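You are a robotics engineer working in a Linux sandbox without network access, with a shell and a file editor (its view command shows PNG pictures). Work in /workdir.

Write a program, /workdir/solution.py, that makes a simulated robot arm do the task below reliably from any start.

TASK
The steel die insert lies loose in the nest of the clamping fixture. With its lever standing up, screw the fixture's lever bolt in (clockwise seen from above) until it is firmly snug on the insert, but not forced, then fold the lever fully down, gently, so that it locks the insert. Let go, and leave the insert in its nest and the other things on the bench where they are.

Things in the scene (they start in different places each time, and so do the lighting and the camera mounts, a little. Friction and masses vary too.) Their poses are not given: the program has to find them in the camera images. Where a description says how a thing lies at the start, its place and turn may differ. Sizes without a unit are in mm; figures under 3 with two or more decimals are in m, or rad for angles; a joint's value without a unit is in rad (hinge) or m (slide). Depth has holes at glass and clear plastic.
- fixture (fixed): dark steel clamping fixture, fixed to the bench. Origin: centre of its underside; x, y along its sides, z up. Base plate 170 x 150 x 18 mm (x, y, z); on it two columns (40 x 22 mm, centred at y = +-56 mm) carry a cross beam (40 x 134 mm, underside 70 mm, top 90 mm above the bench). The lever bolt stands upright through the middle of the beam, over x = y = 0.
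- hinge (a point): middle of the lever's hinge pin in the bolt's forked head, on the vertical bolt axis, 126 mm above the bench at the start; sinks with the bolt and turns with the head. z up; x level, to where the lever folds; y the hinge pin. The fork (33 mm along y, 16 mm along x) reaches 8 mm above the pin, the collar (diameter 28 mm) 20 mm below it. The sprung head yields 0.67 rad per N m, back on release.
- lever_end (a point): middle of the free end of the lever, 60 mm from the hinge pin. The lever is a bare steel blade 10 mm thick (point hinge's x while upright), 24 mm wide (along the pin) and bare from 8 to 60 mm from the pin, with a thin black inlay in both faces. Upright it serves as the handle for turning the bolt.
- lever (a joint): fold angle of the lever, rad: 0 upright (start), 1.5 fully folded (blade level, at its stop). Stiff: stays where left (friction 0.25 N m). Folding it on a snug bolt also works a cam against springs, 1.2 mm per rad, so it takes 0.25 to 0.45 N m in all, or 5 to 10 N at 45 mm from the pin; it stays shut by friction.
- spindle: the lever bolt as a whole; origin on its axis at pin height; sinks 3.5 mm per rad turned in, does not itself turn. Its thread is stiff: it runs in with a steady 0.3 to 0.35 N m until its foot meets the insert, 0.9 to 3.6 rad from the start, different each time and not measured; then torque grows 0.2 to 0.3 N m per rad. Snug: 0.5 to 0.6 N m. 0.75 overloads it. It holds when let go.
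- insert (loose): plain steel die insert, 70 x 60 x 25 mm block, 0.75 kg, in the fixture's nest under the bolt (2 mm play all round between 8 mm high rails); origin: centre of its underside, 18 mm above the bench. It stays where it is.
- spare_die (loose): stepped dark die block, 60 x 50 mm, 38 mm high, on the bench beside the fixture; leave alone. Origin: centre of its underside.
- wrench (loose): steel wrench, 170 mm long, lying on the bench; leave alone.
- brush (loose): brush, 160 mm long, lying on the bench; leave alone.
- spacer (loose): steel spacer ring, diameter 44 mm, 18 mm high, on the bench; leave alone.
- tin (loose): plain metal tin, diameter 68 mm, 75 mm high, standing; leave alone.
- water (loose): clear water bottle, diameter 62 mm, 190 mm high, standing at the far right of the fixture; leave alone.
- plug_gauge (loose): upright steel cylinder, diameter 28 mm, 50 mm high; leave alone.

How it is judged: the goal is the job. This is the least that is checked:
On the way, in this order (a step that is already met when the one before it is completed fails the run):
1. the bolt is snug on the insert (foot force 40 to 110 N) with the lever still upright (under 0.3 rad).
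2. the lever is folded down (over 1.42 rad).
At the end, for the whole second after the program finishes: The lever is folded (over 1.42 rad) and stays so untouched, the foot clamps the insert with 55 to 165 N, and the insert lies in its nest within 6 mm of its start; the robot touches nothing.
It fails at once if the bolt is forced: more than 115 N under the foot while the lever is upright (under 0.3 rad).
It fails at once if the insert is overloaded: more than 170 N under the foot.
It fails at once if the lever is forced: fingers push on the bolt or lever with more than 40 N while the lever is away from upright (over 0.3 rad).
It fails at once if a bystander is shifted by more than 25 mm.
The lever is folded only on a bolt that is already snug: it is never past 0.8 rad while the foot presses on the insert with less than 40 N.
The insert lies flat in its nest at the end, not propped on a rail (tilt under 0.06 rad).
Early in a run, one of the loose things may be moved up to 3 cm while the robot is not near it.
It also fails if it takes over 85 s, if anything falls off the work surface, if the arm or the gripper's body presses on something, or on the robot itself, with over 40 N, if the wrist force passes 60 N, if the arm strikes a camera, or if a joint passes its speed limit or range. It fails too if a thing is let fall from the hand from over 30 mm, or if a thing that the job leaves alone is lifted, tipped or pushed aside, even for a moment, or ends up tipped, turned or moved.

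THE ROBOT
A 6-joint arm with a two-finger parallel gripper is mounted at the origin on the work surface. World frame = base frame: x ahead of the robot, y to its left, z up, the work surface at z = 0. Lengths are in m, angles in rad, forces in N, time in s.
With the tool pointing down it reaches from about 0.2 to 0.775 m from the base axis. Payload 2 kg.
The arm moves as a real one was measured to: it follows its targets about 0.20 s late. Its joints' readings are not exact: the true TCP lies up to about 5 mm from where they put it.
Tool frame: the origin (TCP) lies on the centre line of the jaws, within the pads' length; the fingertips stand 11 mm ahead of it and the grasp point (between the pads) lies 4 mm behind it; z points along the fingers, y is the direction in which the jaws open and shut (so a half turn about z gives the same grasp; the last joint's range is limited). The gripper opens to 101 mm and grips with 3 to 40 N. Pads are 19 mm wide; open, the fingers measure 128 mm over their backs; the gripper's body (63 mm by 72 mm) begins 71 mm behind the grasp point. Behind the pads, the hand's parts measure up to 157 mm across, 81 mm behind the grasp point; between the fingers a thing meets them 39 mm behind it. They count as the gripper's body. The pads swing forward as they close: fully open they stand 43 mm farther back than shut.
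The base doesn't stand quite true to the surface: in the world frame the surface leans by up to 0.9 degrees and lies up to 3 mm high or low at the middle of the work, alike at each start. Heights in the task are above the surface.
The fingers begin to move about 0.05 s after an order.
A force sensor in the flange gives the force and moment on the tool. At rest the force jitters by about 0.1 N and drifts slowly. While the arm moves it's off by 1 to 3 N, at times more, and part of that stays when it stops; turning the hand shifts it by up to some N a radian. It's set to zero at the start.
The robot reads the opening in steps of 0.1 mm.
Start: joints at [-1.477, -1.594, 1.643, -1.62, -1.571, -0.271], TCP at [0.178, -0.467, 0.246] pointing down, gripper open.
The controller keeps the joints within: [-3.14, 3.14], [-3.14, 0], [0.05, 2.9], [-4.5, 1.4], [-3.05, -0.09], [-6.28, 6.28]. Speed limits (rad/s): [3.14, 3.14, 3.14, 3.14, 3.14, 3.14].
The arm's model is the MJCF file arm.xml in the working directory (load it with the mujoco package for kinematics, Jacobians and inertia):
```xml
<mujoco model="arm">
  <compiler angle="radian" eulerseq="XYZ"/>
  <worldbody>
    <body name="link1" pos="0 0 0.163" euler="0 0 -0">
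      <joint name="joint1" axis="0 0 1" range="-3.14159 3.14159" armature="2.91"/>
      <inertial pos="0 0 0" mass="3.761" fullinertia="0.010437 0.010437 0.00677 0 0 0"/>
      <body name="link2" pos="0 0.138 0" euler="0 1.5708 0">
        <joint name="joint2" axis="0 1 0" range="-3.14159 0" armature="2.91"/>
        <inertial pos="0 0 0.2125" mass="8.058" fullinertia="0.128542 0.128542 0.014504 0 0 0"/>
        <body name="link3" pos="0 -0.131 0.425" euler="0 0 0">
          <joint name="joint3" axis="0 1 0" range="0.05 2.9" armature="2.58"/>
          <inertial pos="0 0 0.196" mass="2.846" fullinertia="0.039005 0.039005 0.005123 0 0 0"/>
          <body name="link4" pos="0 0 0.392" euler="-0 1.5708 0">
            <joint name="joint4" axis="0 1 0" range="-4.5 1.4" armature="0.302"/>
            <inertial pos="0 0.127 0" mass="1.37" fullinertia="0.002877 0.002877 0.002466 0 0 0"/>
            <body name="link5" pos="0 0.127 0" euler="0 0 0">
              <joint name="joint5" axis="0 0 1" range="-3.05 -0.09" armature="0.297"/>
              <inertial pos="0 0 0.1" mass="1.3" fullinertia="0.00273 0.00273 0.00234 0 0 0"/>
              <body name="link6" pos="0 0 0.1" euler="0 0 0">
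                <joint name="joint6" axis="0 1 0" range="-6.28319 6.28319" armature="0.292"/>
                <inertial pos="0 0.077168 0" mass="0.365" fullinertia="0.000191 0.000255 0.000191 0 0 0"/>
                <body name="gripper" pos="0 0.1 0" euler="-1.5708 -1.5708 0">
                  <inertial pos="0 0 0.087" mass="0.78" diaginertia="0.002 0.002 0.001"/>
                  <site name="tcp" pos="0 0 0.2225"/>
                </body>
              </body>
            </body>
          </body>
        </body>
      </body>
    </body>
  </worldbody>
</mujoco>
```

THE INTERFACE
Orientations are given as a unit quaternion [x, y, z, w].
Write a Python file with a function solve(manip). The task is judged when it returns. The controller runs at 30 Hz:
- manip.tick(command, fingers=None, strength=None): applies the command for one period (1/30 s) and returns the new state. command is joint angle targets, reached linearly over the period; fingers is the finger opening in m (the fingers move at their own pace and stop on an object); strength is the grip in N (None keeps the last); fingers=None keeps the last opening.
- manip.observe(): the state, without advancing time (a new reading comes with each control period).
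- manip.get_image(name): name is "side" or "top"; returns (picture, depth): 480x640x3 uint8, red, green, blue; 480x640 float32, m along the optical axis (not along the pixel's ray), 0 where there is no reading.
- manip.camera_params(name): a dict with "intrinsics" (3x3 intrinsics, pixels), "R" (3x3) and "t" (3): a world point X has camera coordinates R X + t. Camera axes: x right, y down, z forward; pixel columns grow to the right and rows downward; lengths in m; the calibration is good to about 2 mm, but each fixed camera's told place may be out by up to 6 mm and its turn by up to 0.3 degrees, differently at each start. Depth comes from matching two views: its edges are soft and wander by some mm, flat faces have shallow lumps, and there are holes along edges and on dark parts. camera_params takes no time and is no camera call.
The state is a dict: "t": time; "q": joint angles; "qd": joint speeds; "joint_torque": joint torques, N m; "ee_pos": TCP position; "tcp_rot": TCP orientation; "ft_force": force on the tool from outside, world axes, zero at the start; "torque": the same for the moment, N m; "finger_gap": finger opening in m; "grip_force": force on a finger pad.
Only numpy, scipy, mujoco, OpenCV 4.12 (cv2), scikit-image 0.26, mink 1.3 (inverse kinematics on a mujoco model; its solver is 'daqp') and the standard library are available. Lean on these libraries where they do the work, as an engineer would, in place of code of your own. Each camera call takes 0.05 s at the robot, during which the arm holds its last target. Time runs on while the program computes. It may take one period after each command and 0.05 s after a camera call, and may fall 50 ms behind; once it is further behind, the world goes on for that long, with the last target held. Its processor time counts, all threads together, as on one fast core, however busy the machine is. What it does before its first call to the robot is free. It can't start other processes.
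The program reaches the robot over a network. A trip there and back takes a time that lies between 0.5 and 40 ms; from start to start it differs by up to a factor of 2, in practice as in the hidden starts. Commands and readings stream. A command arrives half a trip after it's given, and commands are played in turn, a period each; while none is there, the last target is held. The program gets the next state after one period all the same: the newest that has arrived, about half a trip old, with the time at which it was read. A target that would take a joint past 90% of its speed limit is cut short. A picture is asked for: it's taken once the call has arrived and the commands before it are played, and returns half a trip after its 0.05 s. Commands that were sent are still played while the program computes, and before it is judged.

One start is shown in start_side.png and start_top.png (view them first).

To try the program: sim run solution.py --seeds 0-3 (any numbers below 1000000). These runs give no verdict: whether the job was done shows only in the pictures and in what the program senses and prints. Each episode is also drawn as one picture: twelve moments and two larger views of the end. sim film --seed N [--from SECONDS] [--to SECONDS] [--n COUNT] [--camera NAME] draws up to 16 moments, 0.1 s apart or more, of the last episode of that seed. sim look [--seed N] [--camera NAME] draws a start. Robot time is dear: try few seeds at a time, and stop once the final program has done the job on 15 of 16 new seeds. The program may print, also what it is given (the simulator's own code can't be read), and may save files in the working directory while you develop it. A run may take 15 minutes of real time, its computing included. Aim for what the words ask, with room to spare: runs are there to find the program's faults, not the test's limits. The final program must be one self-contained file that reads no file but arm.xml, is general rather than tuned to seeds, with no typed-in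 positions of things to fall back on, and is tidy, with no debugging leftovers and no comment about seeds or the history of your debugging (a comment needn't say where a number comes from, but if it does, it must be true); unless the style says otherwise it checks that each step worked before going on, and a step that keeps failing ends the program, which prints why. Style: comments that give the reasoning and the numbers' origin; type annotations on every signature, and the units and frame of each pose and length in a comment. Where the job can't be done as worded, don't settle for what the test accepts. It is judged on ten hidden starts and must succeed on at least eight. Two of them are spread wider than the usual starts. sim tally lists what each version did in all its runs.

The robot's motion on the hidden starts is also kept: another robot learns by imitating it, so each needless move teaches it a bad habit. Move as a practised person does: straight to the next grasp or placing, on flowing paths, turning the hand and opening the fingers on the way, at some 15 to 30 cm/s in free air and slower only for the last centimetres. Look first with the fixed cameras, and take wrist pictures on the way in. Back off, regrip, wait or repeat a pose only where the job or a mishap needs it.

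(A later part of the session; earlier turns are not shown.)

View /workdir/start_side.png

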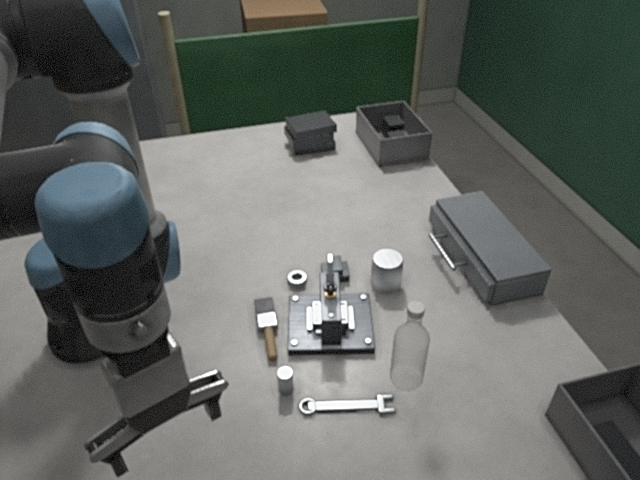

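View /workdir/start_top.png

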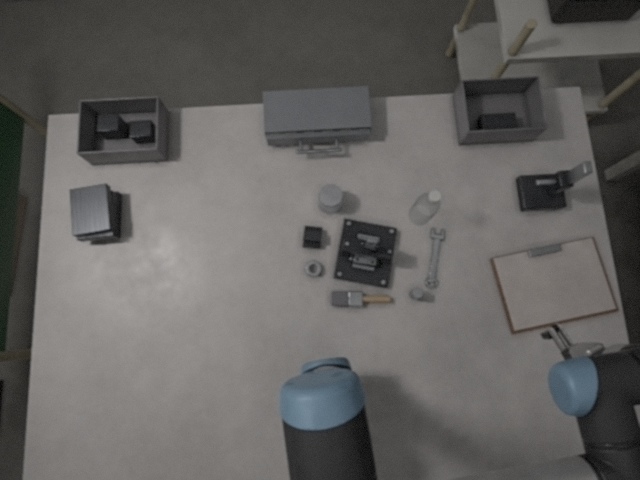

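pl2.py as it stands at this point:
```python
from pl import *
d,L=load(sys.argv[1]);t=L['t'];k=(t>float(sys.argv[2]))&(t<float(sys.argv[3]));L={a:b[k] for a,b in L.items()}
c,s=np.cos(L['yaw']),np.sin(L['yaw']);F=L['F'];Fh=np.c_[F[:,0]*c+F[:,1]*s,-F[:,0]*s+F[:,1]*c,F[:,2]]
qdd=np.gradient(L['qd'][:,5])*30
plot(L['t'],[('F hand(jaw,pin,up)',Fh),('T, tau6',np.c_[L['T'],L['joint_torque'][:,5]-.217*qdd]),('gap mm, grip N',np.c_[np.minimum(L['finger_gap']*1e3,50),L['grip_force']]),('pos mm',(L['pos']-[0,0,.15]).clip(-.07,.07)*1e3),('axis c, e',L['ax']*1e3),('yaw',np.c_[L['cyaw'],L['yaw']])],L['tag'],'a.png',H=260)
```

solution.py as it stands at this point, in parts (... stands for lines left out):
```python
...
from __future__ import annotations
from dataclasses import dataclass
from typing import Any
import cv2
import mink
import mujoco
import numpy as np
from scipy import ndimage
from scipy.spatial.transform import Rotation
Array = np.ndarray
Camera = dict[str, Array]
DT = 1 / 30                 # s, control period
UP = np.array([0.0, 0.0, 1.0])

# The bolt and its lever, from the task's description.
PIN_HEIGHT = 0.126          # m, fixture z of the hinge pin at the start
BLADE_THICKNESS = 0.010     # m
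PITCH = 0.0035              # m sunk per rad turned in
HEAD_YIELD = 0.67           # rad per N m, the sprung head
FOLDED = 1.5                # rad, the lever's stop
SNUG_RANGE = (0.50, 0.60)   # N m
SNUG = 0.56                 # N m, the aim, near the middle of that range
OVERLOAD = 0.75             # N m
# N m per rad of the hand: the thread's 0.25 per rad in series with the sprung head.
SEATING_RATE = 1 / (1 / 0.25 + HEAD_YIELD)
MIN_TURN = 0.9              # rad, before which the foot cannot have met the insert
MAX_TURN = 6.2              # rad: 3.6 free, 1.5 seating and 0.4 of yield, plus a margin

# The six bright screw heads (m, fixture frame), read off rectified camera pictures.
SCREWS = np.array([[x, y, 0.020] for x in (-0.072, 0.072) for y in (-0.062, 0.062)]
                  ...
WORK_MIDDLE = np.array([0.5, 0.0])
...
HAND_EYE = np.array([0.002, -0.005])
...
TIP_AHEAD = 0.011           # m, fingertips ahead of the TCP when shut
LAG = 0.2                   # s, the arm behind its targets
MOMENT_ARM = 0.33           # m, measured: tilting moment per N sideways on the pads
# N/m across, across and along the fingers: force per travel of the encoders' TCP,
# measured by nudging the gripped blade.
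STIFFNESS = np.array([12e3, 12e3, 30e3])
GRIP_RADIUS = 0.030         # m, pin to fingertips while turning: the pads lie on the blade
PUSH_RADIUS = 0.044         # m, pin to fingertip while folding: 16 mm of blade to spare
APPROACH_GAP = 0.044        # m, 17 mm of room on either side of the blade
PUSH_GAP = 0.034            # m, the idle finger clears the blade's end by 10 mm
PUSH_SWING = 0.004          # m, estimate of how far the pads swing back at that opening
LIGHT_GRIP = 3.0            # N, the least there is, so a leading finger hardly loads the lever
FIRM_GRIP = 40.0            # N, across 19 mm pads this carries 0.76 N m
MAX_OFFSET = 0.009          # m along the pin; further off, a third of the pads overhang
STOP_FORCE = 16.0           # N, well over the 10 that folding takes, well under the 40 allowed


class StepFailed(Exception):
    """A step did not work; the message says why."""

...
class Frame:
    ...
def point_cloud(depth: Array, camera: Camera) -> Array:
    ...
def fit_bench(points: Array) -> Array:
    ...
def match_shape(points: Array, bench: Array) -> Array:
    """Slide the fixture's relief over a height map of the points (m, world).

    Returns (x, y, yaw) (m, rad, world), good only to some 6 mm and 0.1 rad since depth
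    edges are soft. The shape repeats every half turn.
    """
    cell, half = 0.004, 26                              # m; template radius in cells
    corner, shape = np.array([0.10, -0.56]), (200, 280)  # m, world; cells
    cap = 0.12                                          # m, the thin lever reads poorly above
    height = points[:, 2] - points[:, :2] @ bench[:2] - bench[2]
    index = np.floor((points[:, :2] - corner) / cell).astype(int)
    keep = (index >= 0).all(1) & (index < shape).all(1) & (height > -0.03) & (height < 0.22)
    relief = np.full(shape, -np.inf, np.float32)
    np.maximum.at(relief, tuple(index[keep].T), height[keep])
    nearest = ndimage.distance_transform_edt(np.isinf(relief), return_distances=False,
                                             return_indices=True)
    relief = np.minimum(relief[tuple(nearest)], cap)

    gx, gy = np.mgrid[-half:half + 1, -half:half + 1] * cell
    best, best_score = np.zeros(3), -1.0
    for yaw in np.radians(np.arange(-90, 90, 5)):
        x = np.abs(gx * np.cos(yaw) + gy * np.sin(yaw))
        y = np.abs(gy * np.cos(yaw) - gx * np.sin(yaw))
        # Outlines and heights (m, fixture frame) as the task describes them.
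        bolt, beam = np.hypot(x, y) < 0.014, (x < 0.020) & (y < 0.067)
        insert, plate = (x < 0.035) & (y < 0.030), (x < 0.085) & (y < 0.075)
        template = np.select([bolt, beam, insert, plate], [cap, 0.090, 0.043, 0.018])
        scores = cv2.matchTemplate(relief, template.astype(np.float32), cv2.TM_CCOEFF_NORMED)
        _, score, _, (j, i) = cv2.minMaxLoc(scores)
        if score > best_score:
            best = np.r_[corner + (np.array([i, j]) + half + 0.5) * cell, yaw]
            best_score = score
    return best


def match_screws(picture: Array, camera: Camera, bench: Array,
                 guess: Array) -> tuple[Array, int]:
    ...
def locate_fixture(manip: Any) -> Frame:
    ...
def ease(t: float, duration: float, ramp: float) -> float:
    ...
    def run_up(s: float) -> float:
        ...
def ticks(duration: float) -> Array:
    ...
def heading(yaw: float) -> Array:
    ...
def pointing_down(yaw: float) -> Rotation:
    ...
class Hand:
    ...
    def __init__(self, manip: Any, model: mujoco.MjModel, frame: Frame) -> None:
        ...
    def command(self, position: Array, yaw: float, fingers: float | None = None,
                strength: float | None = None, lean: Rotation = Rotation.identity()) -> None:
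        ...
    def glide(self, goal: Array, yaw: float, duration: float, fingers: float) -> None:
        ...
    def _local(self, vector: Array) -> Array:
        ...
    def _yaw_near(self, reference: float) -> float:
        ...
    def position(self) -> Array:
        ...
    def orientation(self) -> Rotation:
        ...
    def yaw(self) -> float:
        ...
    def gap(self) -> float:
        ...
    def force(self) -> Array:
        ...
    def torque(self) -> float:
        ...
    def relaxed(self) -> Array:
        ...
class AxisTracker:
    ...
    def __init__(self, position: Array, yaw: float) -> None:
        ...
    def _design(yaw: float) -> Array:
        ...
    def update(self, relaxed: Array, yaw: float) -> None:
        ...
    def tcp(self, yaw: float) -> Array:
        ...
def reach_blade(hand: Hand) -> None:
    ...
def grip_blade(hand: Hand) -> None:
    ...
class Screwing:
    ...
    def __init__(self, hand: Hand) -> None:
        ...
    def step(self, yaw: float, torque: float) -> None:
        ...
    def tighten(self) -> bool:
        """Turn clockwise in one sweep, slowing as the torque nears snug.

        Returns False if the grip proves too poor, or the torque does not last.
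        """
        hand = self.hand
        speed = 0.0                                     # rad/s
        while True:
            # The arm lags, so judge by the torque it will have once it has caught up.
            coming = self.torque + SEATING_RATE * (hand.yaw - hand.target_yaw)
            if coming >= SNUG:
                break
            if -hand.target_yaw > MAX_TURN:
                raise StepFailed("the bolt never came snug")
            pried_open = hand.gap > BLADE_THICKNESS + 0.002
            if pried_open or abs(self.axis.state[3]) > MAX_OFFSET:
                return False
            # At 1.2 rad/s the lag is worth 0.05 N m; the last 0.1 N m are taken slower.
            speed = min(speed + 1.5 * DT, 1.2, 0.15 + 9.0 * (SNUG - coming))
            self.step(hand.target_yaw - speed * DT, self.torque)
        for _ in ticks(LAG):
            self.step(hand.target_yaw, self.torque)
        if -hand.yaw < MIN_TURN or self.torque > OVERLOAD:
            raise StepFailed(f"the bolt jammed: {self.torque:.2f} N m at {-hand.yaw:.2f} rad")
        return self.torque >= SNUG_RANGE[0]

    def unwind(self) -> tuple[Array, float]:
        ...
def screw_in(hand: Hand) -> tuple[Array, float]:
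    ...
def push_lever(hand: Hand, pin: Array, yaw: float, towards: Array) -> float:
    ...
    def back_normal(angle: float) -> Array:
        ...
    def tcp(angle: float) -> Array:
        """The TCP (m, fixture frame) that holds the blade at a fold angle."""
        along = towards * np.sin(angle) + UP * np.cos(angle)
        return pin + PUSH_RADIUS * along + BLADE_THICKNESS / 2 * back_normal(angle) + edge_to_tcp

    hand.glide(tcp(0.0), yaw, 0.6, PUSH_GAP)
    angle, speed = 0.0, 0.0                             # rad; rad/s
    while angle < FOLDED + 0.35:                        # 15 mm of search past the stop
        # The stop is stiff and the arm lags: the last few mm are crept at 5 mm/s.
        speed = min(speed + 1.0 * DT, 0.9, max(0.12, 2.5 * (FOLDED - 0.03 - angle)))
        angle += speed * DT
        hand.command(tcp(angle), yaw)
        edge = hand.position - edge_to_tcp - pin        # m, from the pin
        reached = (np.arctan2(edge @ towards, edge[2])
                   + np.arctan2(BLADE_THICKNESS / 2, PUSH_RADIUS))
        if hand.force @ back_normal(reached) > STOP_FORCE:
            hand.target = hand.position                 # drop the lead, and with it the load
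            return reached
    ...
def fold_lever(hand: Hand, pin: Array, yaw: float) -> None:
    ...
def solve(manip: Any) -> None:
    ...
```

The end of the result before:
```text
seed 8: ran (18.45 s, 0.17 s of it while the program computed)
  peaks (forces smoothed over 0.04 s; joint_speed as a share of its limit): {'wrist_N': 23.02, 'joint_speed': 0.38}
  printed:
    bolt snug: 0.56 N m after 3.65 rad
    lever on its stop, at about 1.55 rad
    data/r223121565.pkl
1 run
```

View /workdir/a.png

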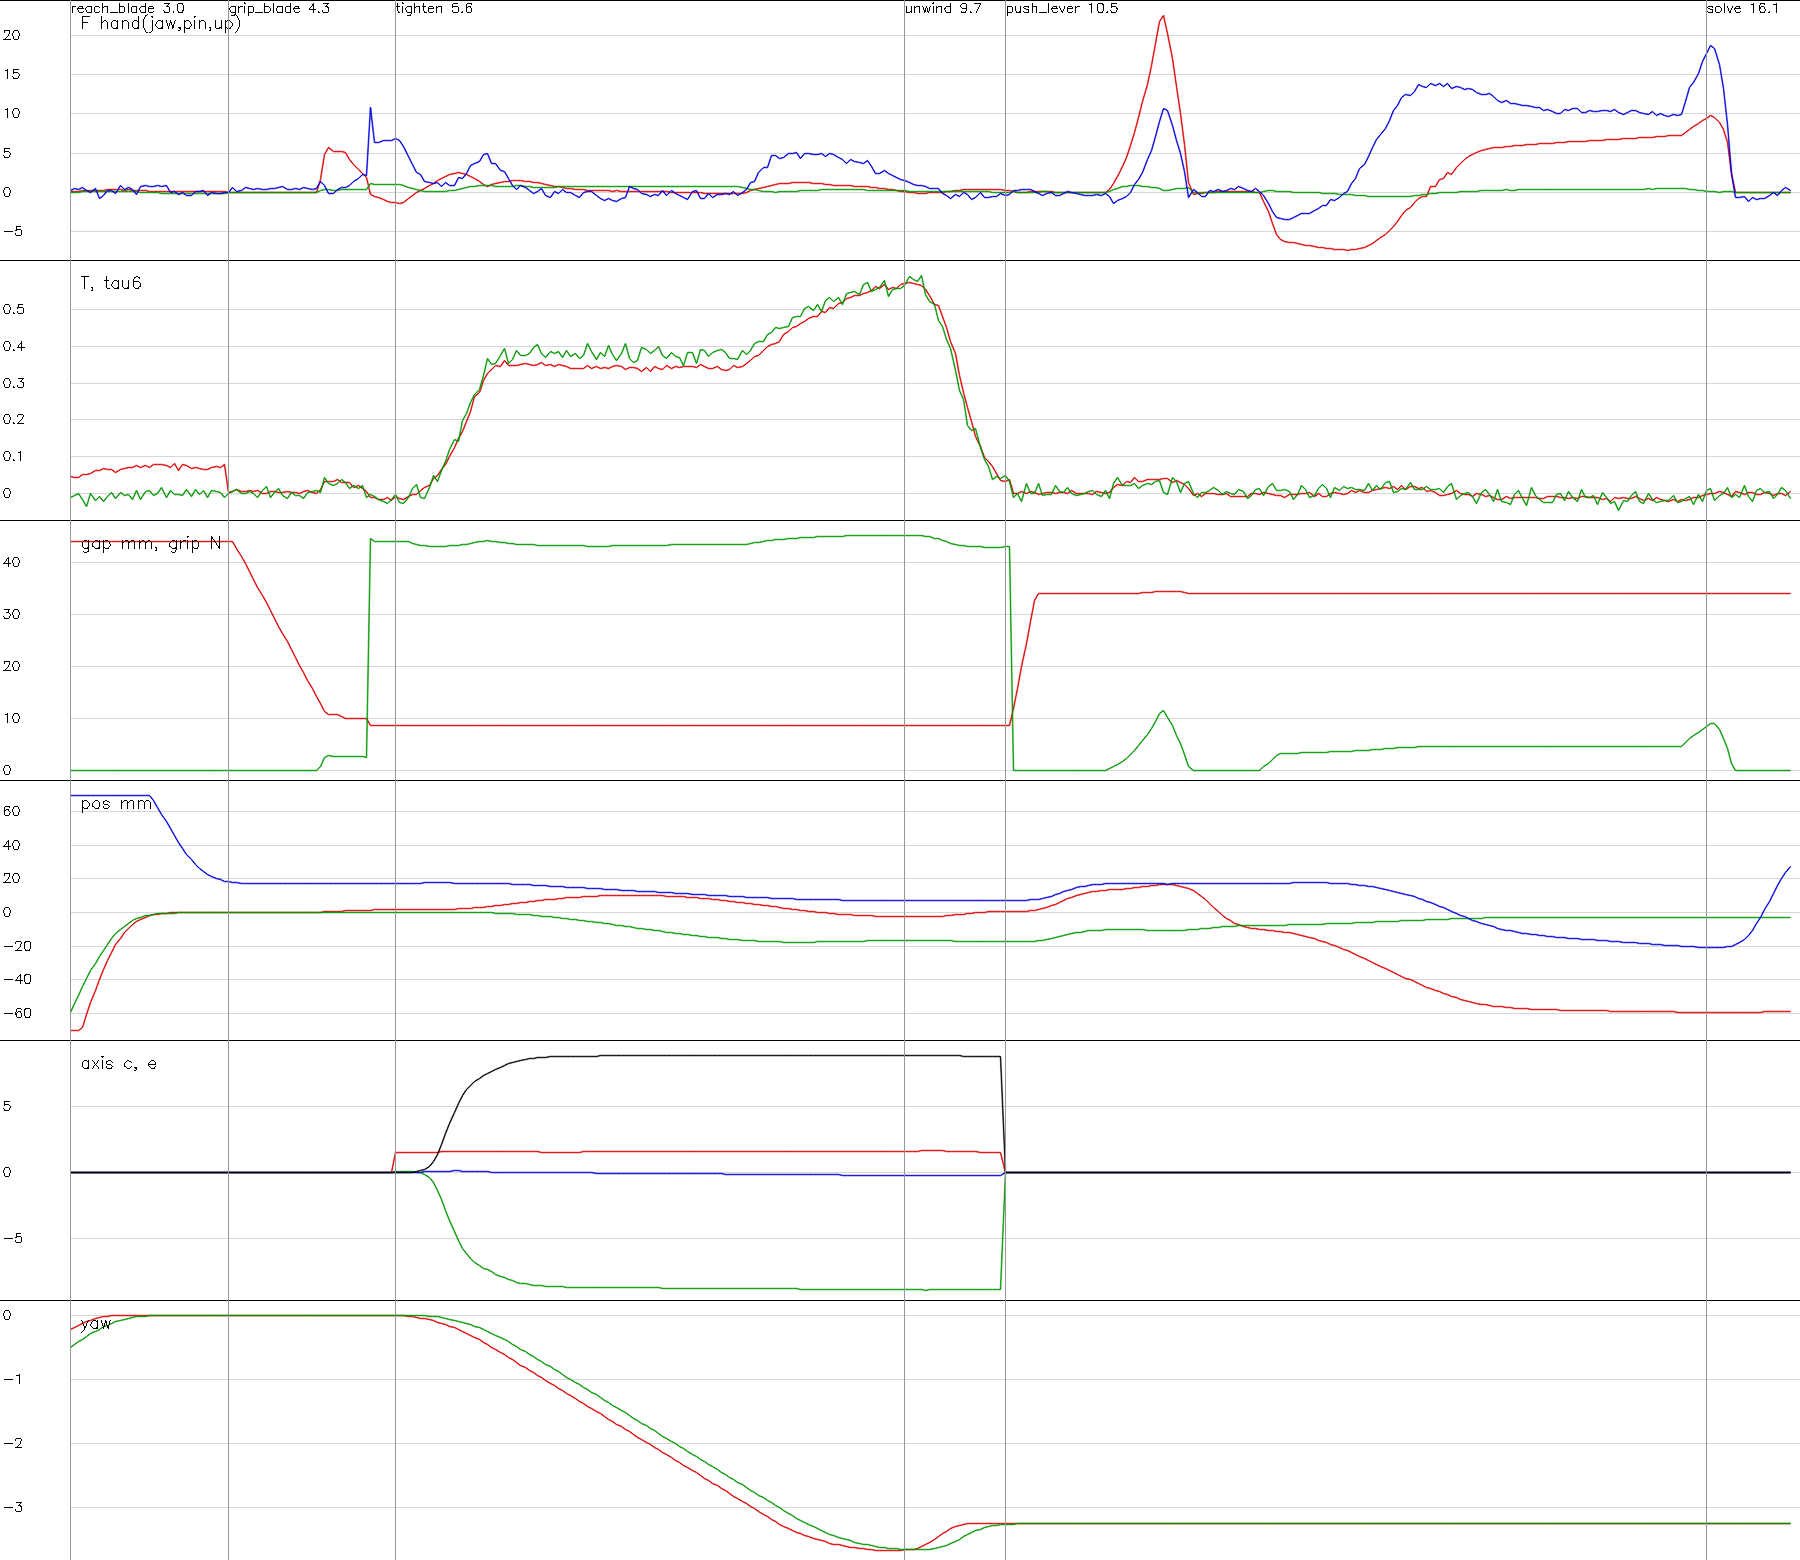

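```bash
cd /workdir; cat > patch_b.py <<'E'
_lf=locate_fixture
def locate_fixture(m):
    f=_lf(m);f.origin=f.origin+f.axes.apply([0.009,-0.013,0]);return f
E
python mkdev.py patch_b.py; sim run dev.py --seeds 9 | grep -v drawn;  python pl2.py $(ls -t data/r*|head -1) 3 99
```

View /workdir/a.png

```text
seed 9: ran (19.73 s, 0.15 s of it while the program computed)
  peaks (forces smoothed over 0.04 s; joint_speed as a share of its limit): {'wrist_N': 21.51, 'joint_speed': 0.39}
  printed:
    poor hold on the blade: gripping it again, on the axis just felt
    bolt snug: 0.56 N m after 4.55 rad
    lever on its stop, at about 1.56 rad
    data/r223161309.pkl
1 run
```

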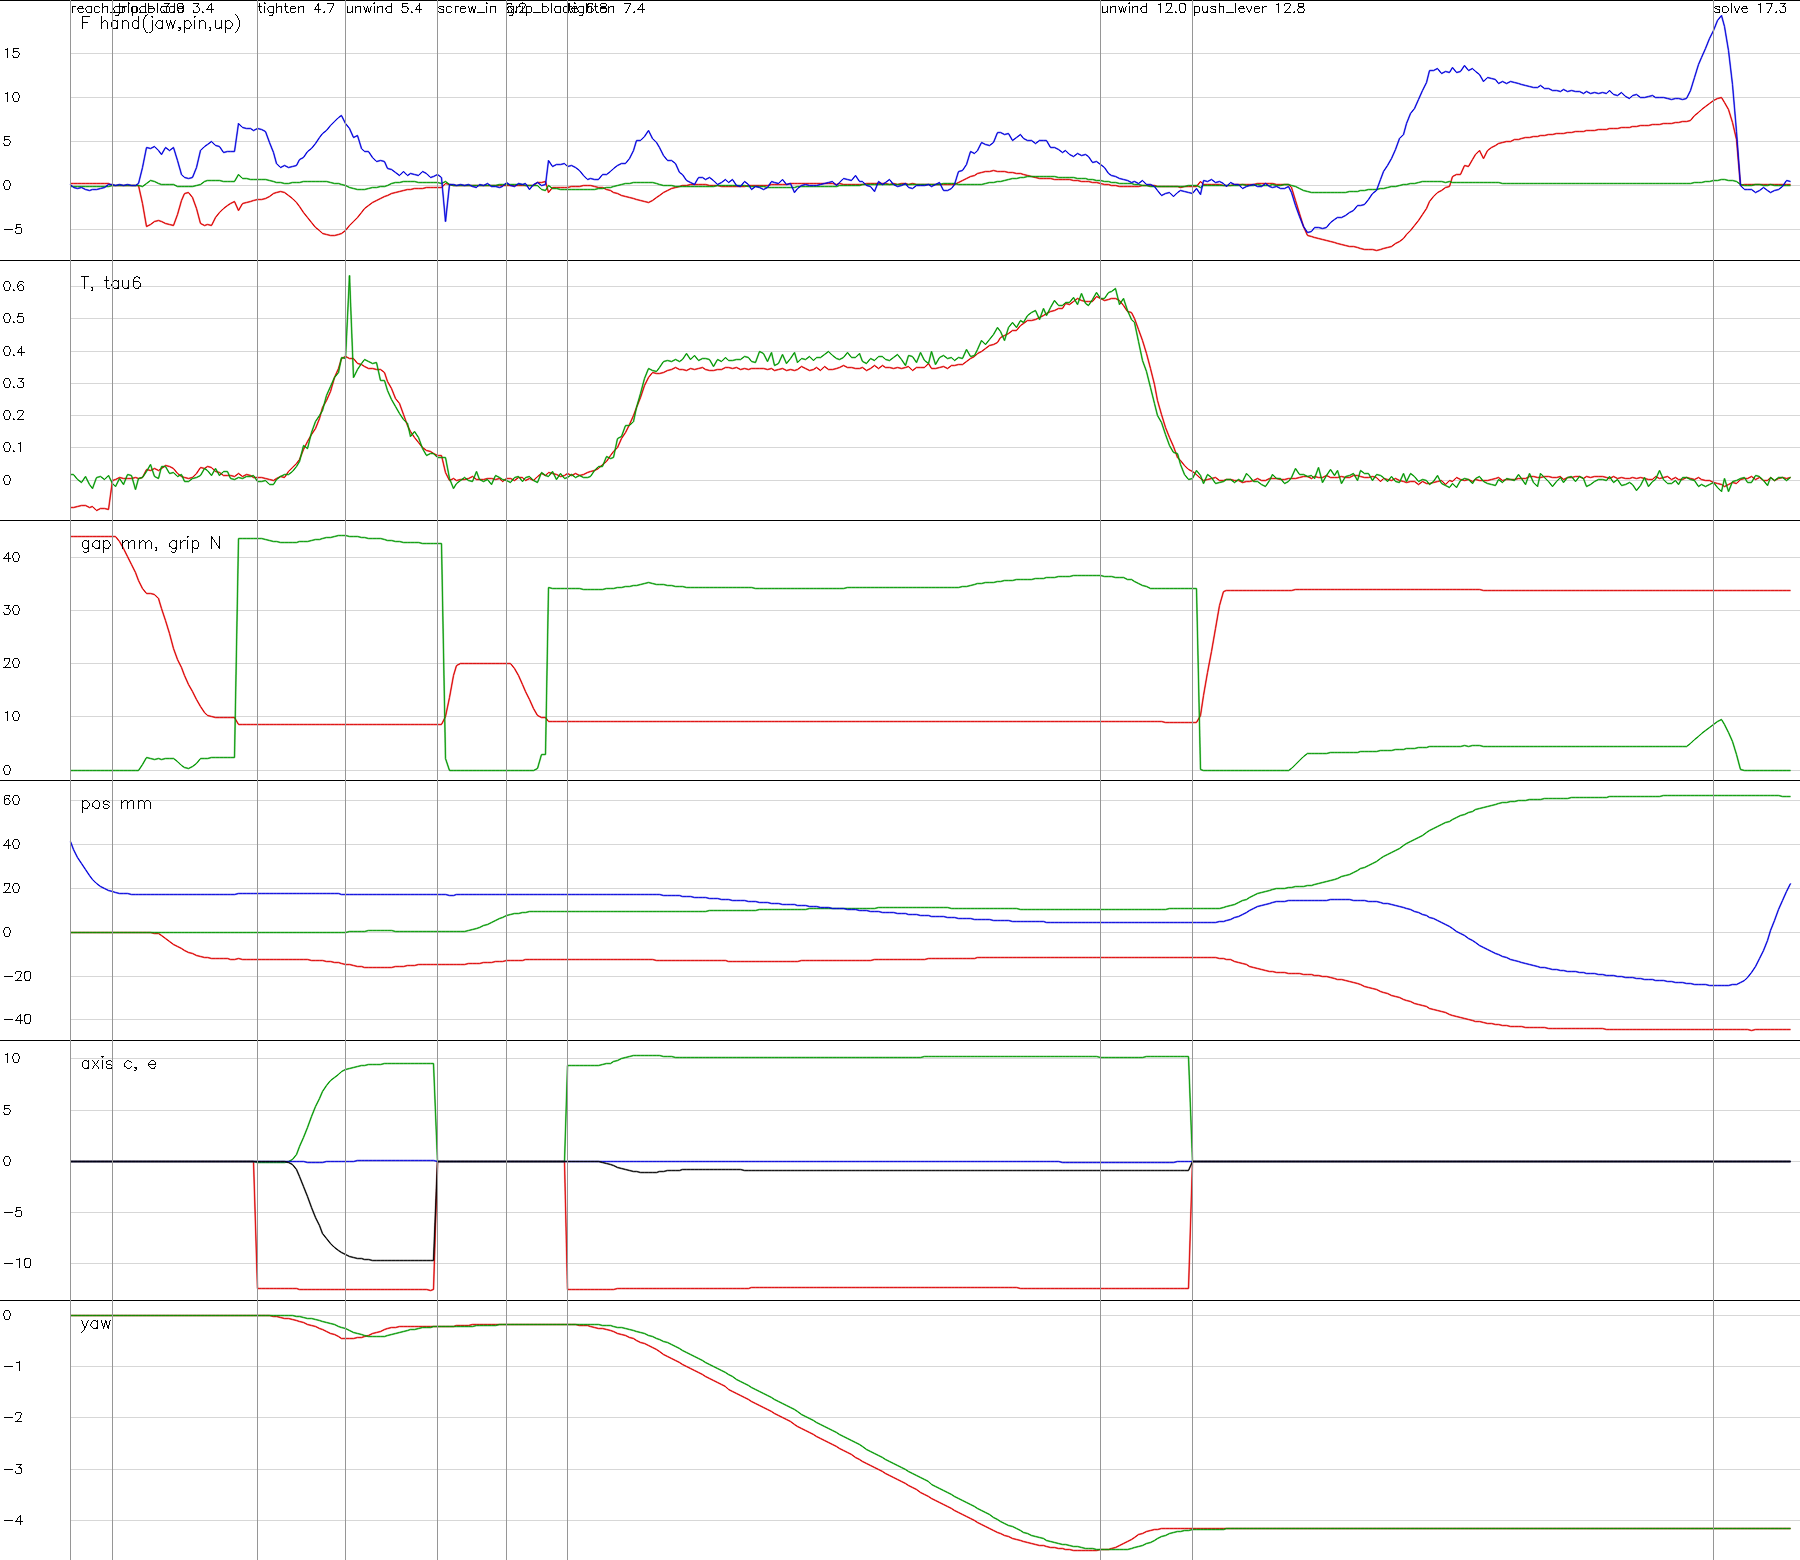

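```bash
cd /workdir; python - <<'E'
s=open('solution.py').read()
def rep(a,b):
    global s
    assert s.count(a)==1,a
    s=s.replace(a,b)
rep("PUSH_SWING = 0.004          # m, estimate of how far the pads swing back at that opening","PUSH_SWING = 0.006          # m, pads' swing back at that gap, from where the stop is felt")
rep("(FOLDED - 0.03 - angle)","(FOLDED - 0.05 - angle)")
rep("            hand.target = hand.position                 # drop the lead, and with it the load\n","            hand.target = hand.position                 # m; drops the lead, easing the load\n")
rep("the idle finger clears the blade's end by 10 mm","the idle finger clears the blade's end by over 10 mm")
rep("further off, a third of the pads overhang","further off, over a third of a pad overhangs")
rep("# N m per rad of the hand: the thread's 0.25 per rad","# N m per rad of the hand: the thread's mean 0.25 per rad")
rep("SNUG_RANGE = (0.50, 0.60)   # N m\nSNUG = 0.56                 # N m, the aim, near the middle of that range","SNUG_FROM = 0.50            # N m; snug is 0.5 to 0.6\nSNUG = 0.56                 # N m, the aim, near the middle of that range")
rep("SNUG_RANGE[0]","SNUG_FROM")
rep("the last 0.1 N m are taken slower","the last 0.12 N m are taken slower")
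rep("        # Outlines and heights","        # Outlines and heights") 
rep("    cell, half = 0.004, 26 ","    cell, half = 0.004, 26 ")
open('solution.py','w').write(s)
E
cat solution.py; sim run solution.py --seeds 100-107
```

```text
"""Screw a fixture's lever bolt snug onto a die insert, then fold its lever down.

The fixed cameras place the fixture to a few mm; the rest is done by feel. The hand
takes the upright blade from above, turns it in one sweep until the torque says snug,
opens a little and pushes the blade over with one fingertip until it meets its stop.

Units are m, rad, N, N m and s. Frames:
  world    the robot's base frame.
  fixture  origin at the centre of the fixture's underside, z along the bolt, x along
           the plate's long side, pointing away from the robot. All motion is planned
           in it. A yaw is the direction of the jaws' opening axis, about its z.
"""
from __future__ import annotations

from dataclasses import dataclass
from typing import Any

import cv2
import mink
import mujoco
import numpy as np
from scipy import ndimage
from scipy.spatial.transform import Rotation

Array = np.ndarray
Camera = dict[str, Array]

DT = 1 / 30                 # s, control period
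UP = np.array([0.0, 0.0, 1.0])

# The bolt and its lever, from the task's description.
PIN_HEIGHT = 0.126          # m, fixture z of the hinge pin at the start
BLADE_THICKNESS = 0.010     # m
PITCH = 0.0035              # m sunk per rad turned in
HEAD_YIELD = 0.67           # rad per N m, the sprung head
FOLDED = 1.5                # rad, the lever's stop
SNUG_FROM = 0.50            # N m; snug is 0.5 to 0.6
SNUG = 0.56                 # N m, the aim, near the middle of that range
OVERLOAD = 0.75             # N m
# N m per rad of the hand: the thread's mean 0.25 per rad in series with the sprung head.
SEATING_RATE = 1 / (1 / 0.25 + HEAD_YIELD)
MIN_TURN = 0.9              # rad, before which the foot cannot have met the insert
MAX_TURN = 6.2              # rad: 3.6 free, 1.5 seating and 0.4 of yield, plus a margin

# The six bright screw heads (m, fixture frame), read off rectified camera pictures.
SCREWS = np.array([[x, y, 0.020] for x in (-0.072, 0.072) for y in (-0.062, 0.062)]
                  + [[0.0, y, 0.092] for y in (-0.056, 0.056)])

# m, world x, y: the middle of the stretch of bench that is fitted and worked on.
WORK_MIDDLE = np.array([0.5, 0.0])
# m, world x, y: hand-eye correction. In trial runs the encoders met the bolt this far,
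# on average, from where the cameras saw it. Touch takes up the rest.
HAND_EYE = np.array([0.002, -0.005])

# The hand.
TIP_AHEAD = 0.011           # m, fingertips ahead of the TCP when shut
LAG = 0.2                   # s, the arm behind its targets
MOMENT_ARM = 0.33           # m, measured: tilting moment per N sideways on the pads
# N/m across, across and along the fingers: force per travel of the encoders' TCP,
# measured by nudging the gripped blade.
STIFFNESS = np.array([12e3, 12e3, 30e3])
GRIP_RADIUS = 0.030         # m, pin to fingertips while turning: the pads lie on the blade
PUSH_RADIUS = 0.044         # m, pin to fingertip while folding: 16 mm of blade to spare
APPROACH_GAP = 0.044        # m, 17 mm of room on either side of the blade
PUSH_GAP = 0.034            # m, the idle finger clears the blade's end by over 10 mm
PUSH_SWING = 0.006          # m, pads' swing back at that gap, from where the stop is felt
LIGHT_GRIP = 3.0            # N, the least there is, so a leading finger hardly loads the lever
FIRM_GRIP = 40.0            # N, across 19 mm pads this carries 0.76 N m
MAX_OFFSET = 0.009          # m along the pin; further off, over a third of a pad overhangs
STOP_FORCE = 16.0           # N, well over the 10 that folding takes, well under the 40 allowed


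class StepFailed(Exception):
    """A step did not work; the message says why."""


# ---------------------------------------------------------------- seeing

@dataclass
class Frame:
    """The fixture frame: origin (m) and axes (as a rotation), both in the world."""
    origin: Array
    axes: Rotation


def point_cloud(depth: Array, camera: Camera) -> Array:
    """The valid depth pixels as N x 3 points (m, world)."""
    v, u = np.nonzero(depth)
    rays = np.c_[u, v, np.ones(len(u))] @ np.linalg.inv(camera["intrinsics"]).T
    return (rays * depth[v, u, None] - camera["t"]) @ camera["R"]


def fit_bench(points: Array) -> Array:
    """The bench as (a, b, c) of z = a x + b y + c (m, world), within the arm's reach."""
    near = points[(np.abs(points - np.r_[WORK_MIDDLE, 0.0]) < (0.3, 0.4, 0.03)).all(1)][::7]
    design = np.c_[near[:, :2], np.ones(len(near))]
    inliers = np.ones(len(near), bool)
    for tolerance in (0.012, 0.007, 0.005, 0.005):      # m, sheds the flat things on it
        plane = np.linalg.lstsq(design[inliers], near[inliers, 2], rcond=None)[0]
        inliers = np.abs(design @ plane - near[:, 2]) < tolerance
    return plane


def match_shape(points: Array, bench: Array) -> Array:
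    """Slide the fixture's relief over a height map of the points (m, world).

    Returns (x, y, yaw) (m, rad, world), good only to some 6 mm and 0.1 rad since depth
    edges are soft. The shape repeats every half turn.
    """
    cell, half = 0.004, 26                              # m; template radius in cells
    corner, shape = np.array([0.10, -0.56]), (200, 280)  # m, world; cells
    cap = 0.12                                          # m, the thin lever reads poorly above
    height = points[:, 2] - points[:, :2] @ bench[:2] - bench[2]
    index = np.floor((points[:, :2] - corner) / cell).astype(int)
    keep = (index >= 0).all(1) & (index < shape).all(1) & (height > -0.03) & (height < 0.22)
    relief = np.full(shape, -np.inf, np.float32)
    np.maximum.at(relief, tuple(index[keep].T), height[keep])
    nearest = ndimage.distance_transform_edt(np.isinf(relief), return_distances=False,
                                             return_indices=True)
    relief = np.minimum(relief[tuple(nearest)], cap)

    gx, gy = np.mgrid[-half:half + 1, -half:half + 1] * cell
    best, best_score = np.zeros(3), -1.0
    for yaw in np.radians(np.arange(-90, 90, 5)):
        x = np.abs(gx * np.cos(yaw) + gy * np.sin(yaw))
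        y = np.abs(gy * np.cos(yaw) - gx * np.sin(yaw))
        # Outlines and heights (m, fixture frame) as the task describes them.
        bolt, beam = np.hypot(x, y) < 0.014, (x < 0.020) & (y < 0.067)
        insert, plate = (x < 0.035) & (y < 0.030), (x < 0.085) & (y < 0.075)
        template = np.select([bolt, beam, insert, plate], [cap, 0.090, 0.043, 0.018])
        scores = cv2.matchTemplate(relief, template.astype(np.float32), cv2.TM_CCOEFF_NORMED)
        _, score, _, (j, i) = cv2.minMaxLoc(scores)
        if score > best_score:
            best = np.r_[corner + (np.array([i, j]) + half + 0.5) * cell, yaw]
            best_score = score
    return best


def match_screws(picture: Array, camera: Camera, bench: Array,
                 guess: Array) -> tuple[Array, int]:
    """Refine (x, y, yaw) (m, rad, world) on the screw heads; also count those seen."""
    # A top-hat of log brightness picks out small bright spots whatever the lighting.
    grey = np.log(cv2.GaussianBlur(picture.astype(np.float32).mean(2), (0, 0), 1.0) + 10)
    disc = cv2.getStructuringElement(cv2.MORPH_ELLIPSE, (11, 11))
    spots = cv2.GaussianBlur(cv2.morphologyEx(grey, cv2.MORPH_TOPHAT, disc), (0, 0), 1.0)
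    normal = np.r_[-bench[:2], 1.0]
    for span in ((0.018, 0.018, 0.2), (0.002, 0.002, 0.025)):   # m, m, rad; coarse, fine
        steps = np.meshgrid(*[np.linspace(-s, s, 19) for s in span])
        poses = guess + np.stack(steps, -1).reshape(-1, 3)
        cos, sin = np.cos(poses[:, 2:]), np.sin(poses[:, 2:])
        x = poses[:, :1] + SCREWS[:, 0] * cos - SCREWS[:, 1] * sin
        y = poses[:, 1:2] + SCREWS[:, 0] * sin + SCREWS[:, 1] * cos
        heads = np.stack([x, y, bench[0] * x + bench[1] * y + bench[2]], -1)
        heads += SCREWS[:, 2:] * normal
        u, v, w = np.moveaxis((heads @ camera["R"].T + camera["t"])
                              @ camera["intrinsics"].T, -1, 0)
        contrast = ndimage.map_coordinates(spots, [v / w, u / w], order=1)
        best = np.sqrt(contrast).sum(1).argmax()        # the root tames a single glint
        guess = poses[best]
    return guess, int((contrast[best] > 0.12).sum())    # clear heads read 0.2 to 0.6


def locate_fixture(manip: Any) -> Frame:
    """Find the fixture. The two cameras' errors are independent, so they are averaged."""
    names = ("top", "side")
    for _ in range(3):
        cameras = [manip.camera_params(name) for name in names]
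        pictures, depths = zip(*[manip.get_image(name) for name in names])
        clouds = [point_cloud(*view) for view in zip(depths, cameras)]
        benches = [fit_bench(cloud) for cloud in clouds]
        guess = match_shape(clouds[0], benches[0])
        fits = [match_screws(*view, guess) for view in zip(pictures, cameras, benches)]
        if max(seen for _, seen in fits) >= 5:          # the screws confirm the shape
            break
    else:
        raise StepFailed("the fixture was not found in the pictures")
    x, y, yaw = np.mean([pose for pose, seen in fits if seen >= 4], axis=0)
    yaw -= np.pi * np.round((yaw - np.arctan2(y, x)) / np.pi)
    # The bench's middle is within 3 mm of z = 0, which is surer than the cameras' height
    # for it, so only its slope is taken from them.
    slope = np.mean(benches, axis=0)[:2]
    origin = np.r_[(x, y) + HAND_EYE, slope @ ((x, y) - WORK_MIDDLE)]
    lean = Rotation.from_rotvec([slope[1], -slope[0], 0.0])
    return Frame(origin, lean * Rotation.from_rotvec(yaw * UP))


# ---------------------------------------------------------------- moving and feeling

def ease(t: float, duration: float, ramp: float) -> float:
    """Progress (0 to 1) at time t of a steady move with smooth ramps at both ends."""
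    def run_up(s: float) -> float:
        s = max(s, 0.0)
        return s - ramp / 2 if s > ramp else (s - ramp / np.pi * np.sin(np.pi * s / ramp)) / 2

    cruise = duration - ramp
    return (run_up(t) - run_up(t - cruise)) / cruise


def ticks(duration: float) -> Array:
    """The times (s) at which the control periods covering a duration end."""
    return np.arange(1, np.ceil(duration / DT) + 1) * DT


def heading(yaw: float) -> Array:
    """The level unit vector of a yaw (fixture frame)."""
    return np.array([np.cos(yaw), np.sin(yaw), 0.0])


def pointing_down(yaw: float) -> Rotation:
    """The tool's orientation (fixture frame) with the jaws opening along a yaw."""
    return Rotation.from_matrix(np.c_[heading(yaw + np.pi / 2), heading(yaw), -UP])


class Hand:
    """Commands and readings of the downward-pointing hand, in the fixture frame."""

    def __init__(self, manip: Any, model: mujoco.MjModel, frame: Frame) -> None:
        self.manip, self.frame = manip, frame
        self.state = manip.observe()
        self.joints = mink.Configuration(model, self.state["q"])
        self.task = mink.FrameTask("tcp", "site", position_cost=1.0, orientation_cost=1.0)
        self.force_zero = np.zeros(3)       # N, fixture frame
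        self.torque_zero = np.zeros(3)      # N m, weights of (cos yaw, sin yaw, 1)
        self.target = self.position         # m, the TCP as last commanded
        # rad, as last commanded. It starts between -2 pi and 0, so the hand turns
        # anticlockwise to the blade and the last joint has room for the clockwise sweep.
        self.target_yaw = self._yaw_near(-np.pi)

    def command(self, position: Array, yaw: float, fingers: float | None = None,
                strength: float | None = None, lean: Rotation = Rotation.identity()) -> None:
        """One period towards a TCP position (m) and yaw, tipped by an optional lean."""
        self.target, self.target_yaw = position.copy(), yaw
        turn = self.frame.axes * lean * pointing_down(yaw)
        self.task.set_target(mink.SE3.from_rotation_and_translation(
            mink.SO3.from_matrix(turn.as_matrix()),
            self.frame.origin + self.frame.axes.apply(position)))
        for _ in range(2):                  # the steps are small: two iterations converge
            step = mink.solve_ik(self.joints, [self.task], 1.0, "daqp", damping=1e-6)
            self.joints.integrate_inplace(step, 1.0)
        self.state = self.manip.tick(self.joints.q.copy(), fingers, strength)

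    def glide(self, goal: Array, yaw: float, duration: float, fingers: float) -> None:
        """A smooth straight move to a TCP position (m) and yaw, at a finger opening (m)."""
        start, start_yaw = self.target, self.target_yaw
        for t in ticks(duration):
            done = ease(t, duration, duration / 2)
            self.command(start + (goal - start) * done, start_yaw + (yaw - start_yaw) * done,
                         fingers)

    def _local(self, vector: Array) -> Array:
        """A world vector in the fixture's axes."""
        return self.frame.axes.apply(np.array(vector), inverse=True)

    def _yaw_near(self, reference: float) -> float:
        """The measured yaw, unwrapped to lie within half a turn of a reference."""
        x, y, _ = self.orientation.as_matrix()[:, 1]
        return reference + (np.arctan2(y, x) - reference + np.pi) % (2 * np.pi) - np.pi

    @property
    def position(self) -> Array:
        """The TCP (m) by the encoders."""
        return self._local(self.state["ee_pos"] - self.frame.origin)

    @property
    def orientation(self) -> Rotation:
        """The tool's orientation by the encoders."""
        return self.frame.axes.inv() * Rotation.from_quat(self.state["tcp_rot"])

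    @property
    def yaw(self) -> float:
        """The yaw by the encoders, counting whole turns."""
        return self._yaw_near(self.target_yaw)

    @property
    def gap(self) -> float:
        """The finger opening (m)."""
        return self.state["finger_gap"]

    @property
    def force(self) -> Array:
        """The force (N) on the pads.

        Its level part comes from the tilting moment, whose zero shifts by only about
        0.1 N's worth as the hand turns, where the force reading's shifts by several N.
        """
        level = np.cross(UP, self._local(self.state["torque"])) / MOMENT_ARM
        return level + self._local(self.state["ft_force"])[2] * UP - self.force_zero

    @property
    def torque(self) -> float:
        """The clockwise torque (N m) that the hand applies about its own axis."""
        zero = self.torque_zero @ [np.cos(self.yaw), np.sin(self.yaw), 1.0]
        return self._local(self.state["torque"])[2] - zero

    @property
    def relaxed(self) -> Array:
        """Where the TCP (m) would have to be for the gripped blade to load it no more."""
        return self.position + self.force / STIFFNESS


class AxisTracker:
    """Kalman filter on the circle that the TCP must follow around the bolt.

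    The pads sit some mm off the blade's middle, so TCP = centre + offset turned by the
    yaw. State: centre (m, fixture x, y) and offset (m, along the jaws and the pin).
    """

    def __init__(self, position: Array, yaw: float) -> None:
        """Start from the load-free TCP position (m) of a fresh grip at a yaw."""
        self.state = np.r_[position[:2], 0.0, 0.0]
        # Closing centred the jaws to 0.5 mm; along the pin the cameras' some 4 mm remain.
        spread = np.r_[-self._design(yaw)[:, 2:], np.eye(2)] * [0.0005, 0.004]
        self.covariance = spread @ spread.T

    @staticmethod
    def _design(yaw: float) -> Array:
        """The matrix that takes the state to the TCP's x, y at a yaw."""
        cos, sin = np.cos(yaw), np.sin(yaw)
        return np.array([[1.0, 0.0, cos, -sin], [0.0, 1.0, sin, cos]])

    def update(self, relaxed: Array, yaw: float) -> None:
        """Take in the load-free TCP position (m) felt at a yaw."""
        design = self._design(yaw)
        self.covariance += np.eye(4) * 0.00004 ** 2     # m per period: the pads creep
        noise = np.eye(2) * 0.0002 ** 2                 # m
        gain = self.covariance @ design.T @ np.linalg.inv(
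            design @ self.covariance @ design.T + noise)
        self.state += gain @ (relaxed[:2] - design @ self.state)
        self.covariance -= gain @ design @ self.covariance

    def tcp(self, yaw: float) -> Array:
        """The TCP's x, y (m) on the circle at a yaw."""
        return self._design(yaw) @ self.state


# ---------------------------------------------------------------- the job

def reach_blade(hand: Hand) -> None:
    """Fly to the blade and sink astride it, zeroing the wrist sensor on the way."""
    start, start_yaw = hand.target, hand.target_yaw
    # The start is square to the world; that slight lean to the bolt fades on the way.
    lean = (hand.orientation * pointing_down(start_yaw).inv()).as_rotvec()
    grasp_z = PIN_HEIGHT + GRIP_RADIUS + TIP_AHEAD      # m, fixture frame
    # The start is high enough to clear the 190 mm bottle, so the hand keeps its height
    # and begins to sink only as it brakes over the fixture.
    ramp, sink = 0.7, 1.1                               # s
    travel = np.hypot(*start[:2]) / 0.30 + ramp         # s, cruising at 0.3 m/s
    sink_from = travel - 0.5                            # s
    yaws, torques, forces = [], [], []
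    for t in ticks(sink_from + sink + LAG / 2):
        left = 1 - ease(t, travel, ramp)
        z = start[2] + (grasp_z - start[2]) * ease(t - sink_from, sink, sink / 2)
        hand.command(np.r_[start[:2] * left, z], start_yaw * left, APPROACH_GAP,
                     LIGHT_GRIP, Rotation.from_rotvec(lean * left))
        yaws.append(hand.yaw)
        torques.append(hand.torque)
        forces.append(hand.force)
        if t > sink_from and np.linalg.norm(forces[-1]) > 15.0:     # N, over any sensor error
            raise StepFailed("the fingers met something on the way down to the blade")
    # In free air the torque reading's zero is a sinusoid of the yaw, some 0.06 N m high.
    design = np.c_[np.cos(yaws), np.sin(yaws), np.ones(len(yaws))]
    hand.torque_zero = np.linalg.lstsq(design, torques, rcond=None)[0]
    hand.force_zero = np.mean(forces[-6:], axis=0)


def grip_blade(hand: Hand) -> None:
    """Close softly, let the finger that touches first draw the hand over, then grip."""
    jaws, opening = heading(hand.target_yaw), hand.gap
    for _ in ticks(4.0):
        opening = max(opening - 0.045 * DT, 0.0)        # m, closing at 45 mm/s
        target, push = hand.target, hand.force @ jaws
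        slack = hand.gap - BLADE_THICKNESS              # m
        if abs(push) > 1.5:                             # N; a lone pad presses with about 4.5
            # One pad rests on the blade, so the blade's middle is half the slack away.
            middle = hand.relaxed + jaws * np.sign(push) * max(slack, 0.0) / 2
            target = target + jaws * 0.3 * ((middle - target) @ jaws)
        hand.command(target, hand.target_yaw, opening, LIGHT_GRIP)
        if slack < 0.0008 and abs(push) < 2.5:          # both pads bear
            break
    for _ in ticks(0.2):
        hand.command(hand.target, hand.target_yaw, 0.0, FIRM_GRIP)
    if not 0.006 < hand.gap < 0.012:                    # m, the pads give about 1 mm
        raise StepFailed(f"the fingers closed to {hand.gap * 1e3:.1f} mm, not on the blade")


class Screwing:
    """Turns the gripped blade while the hand yields to the bolt's axis and thread."""

    def __init__(self, hand: Hand) -> None:
        self.hand = hand
        self.axis = AxisTracker(hand.relaxed, hand.yaw)
        self.torque = hand.torque                       # N m, smoothed
        self.top = hand.relaxed[2] - PITCH * hand.yaw   # m, fixture z of the TCP at yaw 0

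    def step(self, yaw: float, torque: float) -> None:
        """One period towards a yaw, at which the head will be wound up by a torque."""
        hand = self.hand
        height = self.top + PITCH * (yaw + HEAD_YIELD * torque)     # m, fixture frame
        hand.command(np.r_[self.axis.tcp(yaw), height], yaw)
        self.axis.update(hand.relaxed, hand.yaw)
        self.torque += 0.4 * (hand.torque - self.torque)
        felt_top = hand.relaxed[2] - PITCH * (hand.yaw + HEAD_YIELD * hand.torque)
        self.top += 0.25 * (felt_top - self.top)
        if np.linalg.norm(hand.force) > 30.0:           # N, half the wrist's limit
            raise StepFailed("the bolt binds against the hand")

    def tighten(self) -> bool:
        """Turn clockwise in one sweep, slowing as the torque nears snug.

        Returns False if the grip proves too poor, or the torque does not last.
        """
        hand = self.hand
        speed = 0.0                                     # rad/s
        while True:
            # The arm lags, so judge by the torque it will have once it has caught up.
            coming = self.torque + SEATING_RATE * (hand.yaw - hand.target_yaw)
            if coming >= SNUG:
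                break
            if -hand.target_yaw > MAX_TURN:
                raise StepFailed("the bolt never came snug")
            pried_open = hand.gap > BLADE_THICKNESS + 0.002
            if pried_open or abs(self.axis.state[3]) > MAX_OFFSET:
                return False
            # At 1.2 rad/s the lag is worth 0.05 N m; the last 0.12 N m are taken slower.
            speed = min(speed + 1.5 * DT, 1.2, 0.15 + 9.0 * (SNUG - coming))
            self.step(hand.target_yaw - speed * DT, self.torque)
        for _ in ticks(LAG):
            self.step(hand.target_yaw, self.torque)
        if -hand.yaw < MIN_TURN or self.torque > OVERLOAD:
            raise StepFailed(f"the bolt jammed: {self.torque:.2f} N m at {-hand.yaw:.2f} rad")
        return self.torque >= SNUG_FROM

    def unwind(self) -> tuple[Array, float]:
        """Let the sprung head back, so that it does not snap round on release.

        Returns the hinge pin's middle (m, fixture frame) and the yaw of the blade's faces.
        """
        hand = self.hand
        yaw, torque, duration = hand.target_yaw, self.torque, 0.6   # rad, N m, s
        windup = (HEAD_YIELD + 0.06) * torque           # rad; measured: the pads add 0.06
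        for t in ticks(duration + LAG):
            done = ease(t, duration, duration / 2)
            self.step(yaw + windup * done, torque * (1 - done))
        pin = np.r_[self.axis.state[:2], hand.relaxed[2] - TIP_AHEAD - GRIP_RADIUS]
        return pin, hand.yaw + HEAD_YIELD * hand.torque


def screw_in(hand: Hand) -> tuple[Array, float]:
    """Make the bolt snug; returns the pin (m, fixture frame) and the blade's yaw."""
    for _ in range(3):
        grip_blade(hand)
        screwing = Screwing(hand)
        snug = screwing.tighten()
        torque, turned = screwing.torque, -hand.yaw
        pin, yaw = screwing.unwind()
        if snug:
            print(f"bolt snug: {torque:.2f} N m after {turned:.2f} rad")
            return pin, yaw
        print("poor hold on the blade: gripping it again, on the axis just felt")
        hand.glide(pin + (GRIP_RADIUS + TIP_AHEAD) * UP, yaw, 0.6, 2 * BLADE_THICKNESS)
    raise StepFailed("no grip on the blade carried the snug torque")


def push_lever(hand: Hand, pin: Array, yaw: float, towards: Array) -> float:
    """Push the blade over about the pin (m) towards a level direction, until it resists.

    The hand stays upright, clear of everything around: the rear fingertip's inner edge
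    bears on the blade's back all the way from upright to level. Returns the fold angle
    reached, going by the hand's position.
    """
    edge_to_tcp = towards * PUSH_GAP / 2 + UP * (TIP_AHEAD - PUSH_SWING)    # m

    def back_normal(angle: float) -> Array:
        """The unit normal of the blade's back at a fold angle."""
        return UP * np.sin(angle) - towards * np.cos(angle)

    def tcp(angle: float) -> Array:
        """The TCP (m, fixture frame) that holds the blade at a fold angle."""
        along = towards * np.sin(angle) + UP * np.cos(angle)
        return pin + PUSH_RADIUS * along + BLADE_THICKNESS / 2 * back_normal(angle) + edge_to_tcp

    hand.glide(tcp(0.0), yaw, 0.6, PUSH_GAP)
    angle, speed = 0.0, 0.0                             # rad; rad/s
    while angle < FOLDED + 0.35:                        # 15 mm of search past the stop
        # The stop is stiff and the arm lags: the last few mm are crept at 5 mm/s.
        speed = min(speed + 1.0 * DT, 0.9, max(0.12, 2.5 * (FOLDED - 0.05 - angle)))
        angle += speed * DT
        hand.command(tcp(angle), yaw)
        edge = hand.position - edge_to_tcp - pin        # m, from the pin
        reached = (np.arctan2(edge @ towards, edge[2])
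                   + np.arctan2(BLADE_THICKNESS / 2, PUSH_RADIUS))
        if hand.force @ back_normal(reached) > STOP_FORCE:
            hand.target = hand.position                 # m; drops the lead, easing the load
            return reached
    raise StepFailed("the lever's stop was not felt")


def fold_lever(hand: Hand, pin: Array, yaw: float) -> None:
    """Fold the lever, hinged at pin (m, fixture frame) and facing yaw, to its stop."""
    # Both faces look alike. The lever is expected to fold to the side that faced away
    # from the robot at the start; if it will not give that way, the other finger pushes.
    reached = push_lever(hand, pin, yaw, heading(yaw))
    if reached < 0.3:
        reached = push_lever(hand, pin, yaw, -heading(yaw))
    if reached < FOLDED - 0.15:                         # the pin's height is sure to some mm
        raise StepFailed(f"the lever stuck at {reached:.2f} rad")
    print(f"lever on its stop, at about {reached:.2f} rad")


def solve(manip: Any) -> None:
    """Do the job; if a step fails for good, say why. Either way, end clear of the lever."""
    model = mujoco.MjModel.from_xml_path("arm.xml")
    hand = None
    try:
        hand = Hand(manip, model, locate_fixture(manip))
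        reach_blade(hand)
        fold_lever(hand, *screw_in(hand))
    except StepFailed as failure:
        print(f"stopped: {failure}")
    if hand is not None:
        hand.target = hand.position
        hand.glide(hand.target + 0.06 * UP, hand.target_yaw, 0.7, PUSH_GAP)     # 60 mm up
seed 100: ran (20.0 s, 0.19 s of it while the program computed)
  peaks (forces smoothed over 0.04 s; joint_speed as a share of its limit): {'wrist_N': 17.43, 'joint_speed': 0.38}
  printed:
    poor hold on the blade: gripping it again, on the axis just felt
    bolt snug: 0.56 N m after 4.77 rad
    lever on its stop, at about 1.53 rad
seed 101: ran (15.43 s, 0.12 s of it while the program computed)
  peaks (forces smoothed over 0.04 s; joint_speed as a share of its limit): {'wrist_N': 18.29, 'joint_speed': 0.4}
  printed:
    bolt snug: 0.56 N m after 3.56 rad
    lever on its stop, at about 1.51 rad
seed 102: ran (15.82 s, 0.12 s of it while the program computed)
  peaks (forces smoothed over 0.04 s; joint_speed as a share of its limit): {'wrist_N': 18.55, 'joint_speed': 0.38}
  printed:
    bolt snug: 0.56 N m after 2.70 rad
    lever on its stop, at about 1.51 rad
seed 103: ran (17.0 s, 0.12 s of it while the program computed)
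  peaks (forces smoothed over 0.04 s; joint_speed as a share of its limit): {'wrist_N': 19.82, 'joint_speed': 0.38}
  printed:
    bolt snug: 0.57 N m after 4.25 rad
    lever on its stop, at about 1.52 rad
seed 104: ran (15.61 s, 0.12 s of it while the program computed)
  peaks (forces smoothed over 0.04 s; joint_speed as a share of its limit): {'wrist_N': 18.73, 'joint_speed': 0.38}
  printed:
    bolt snug: 0.56 N m after 3.43 rad
    lever on its stop, at about 1.51 rad
seed 105: ran (17.3 s, 0.09 s of it while the program computed)
  peaks (forces smoothed over 0.04 s; joint_speed as a share of its limit): {'wrist_N': 19.73, 'joint_speed': 0.38}
  printed:
    bolt snug: 0.56 N m after 4.04 rad
    lever on its stop, at about 1.53 rad
seed 106: ran (15.2 s, 0.1 s of it while the program computed)
  peaks (forces smoothed over 0.04 s; joint_speed as a share of its limit): {'wrist_N': 17.58, 'joint_speed': 0.38}
  printed:
    bolt snug: 0.56 N m after 2.54 rad
    lever on its stop, at about 1.52 rad
seed 107: ran (14.84 s, 0.13 s of it while the program computed)
  peaks (forces smoothed over 0.04 s; joint_speed as a share of its limit): {'wrist_N': 17.44, 'joint_speed': 0.38}
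  printed:
    bolt snug: 0.56 N m after 2.20 rad
    lever on its stop, at about 1.51 rad
seed 100 drawn, picture: /workdir/pics/film_26_100.png
seed 101 drawn, picture: /workdir/pics/film_26_101.png
seed 102 drawn, picture: /workdir/pics/film_26_102.png
seed 103 drawn, picture: /workdir/pics/film_26_103.png
seed 104 drawn, picture: /workdir/pics/film_26_104.png
seed 105 drawn, picture: /workdir/pics/film_26_105.png
seed 106 drawn, picture: /workdir/pics/film_26_106.png
seed 107 drawn, picture: /workdir/pics/film_26_107.png
8 run
```

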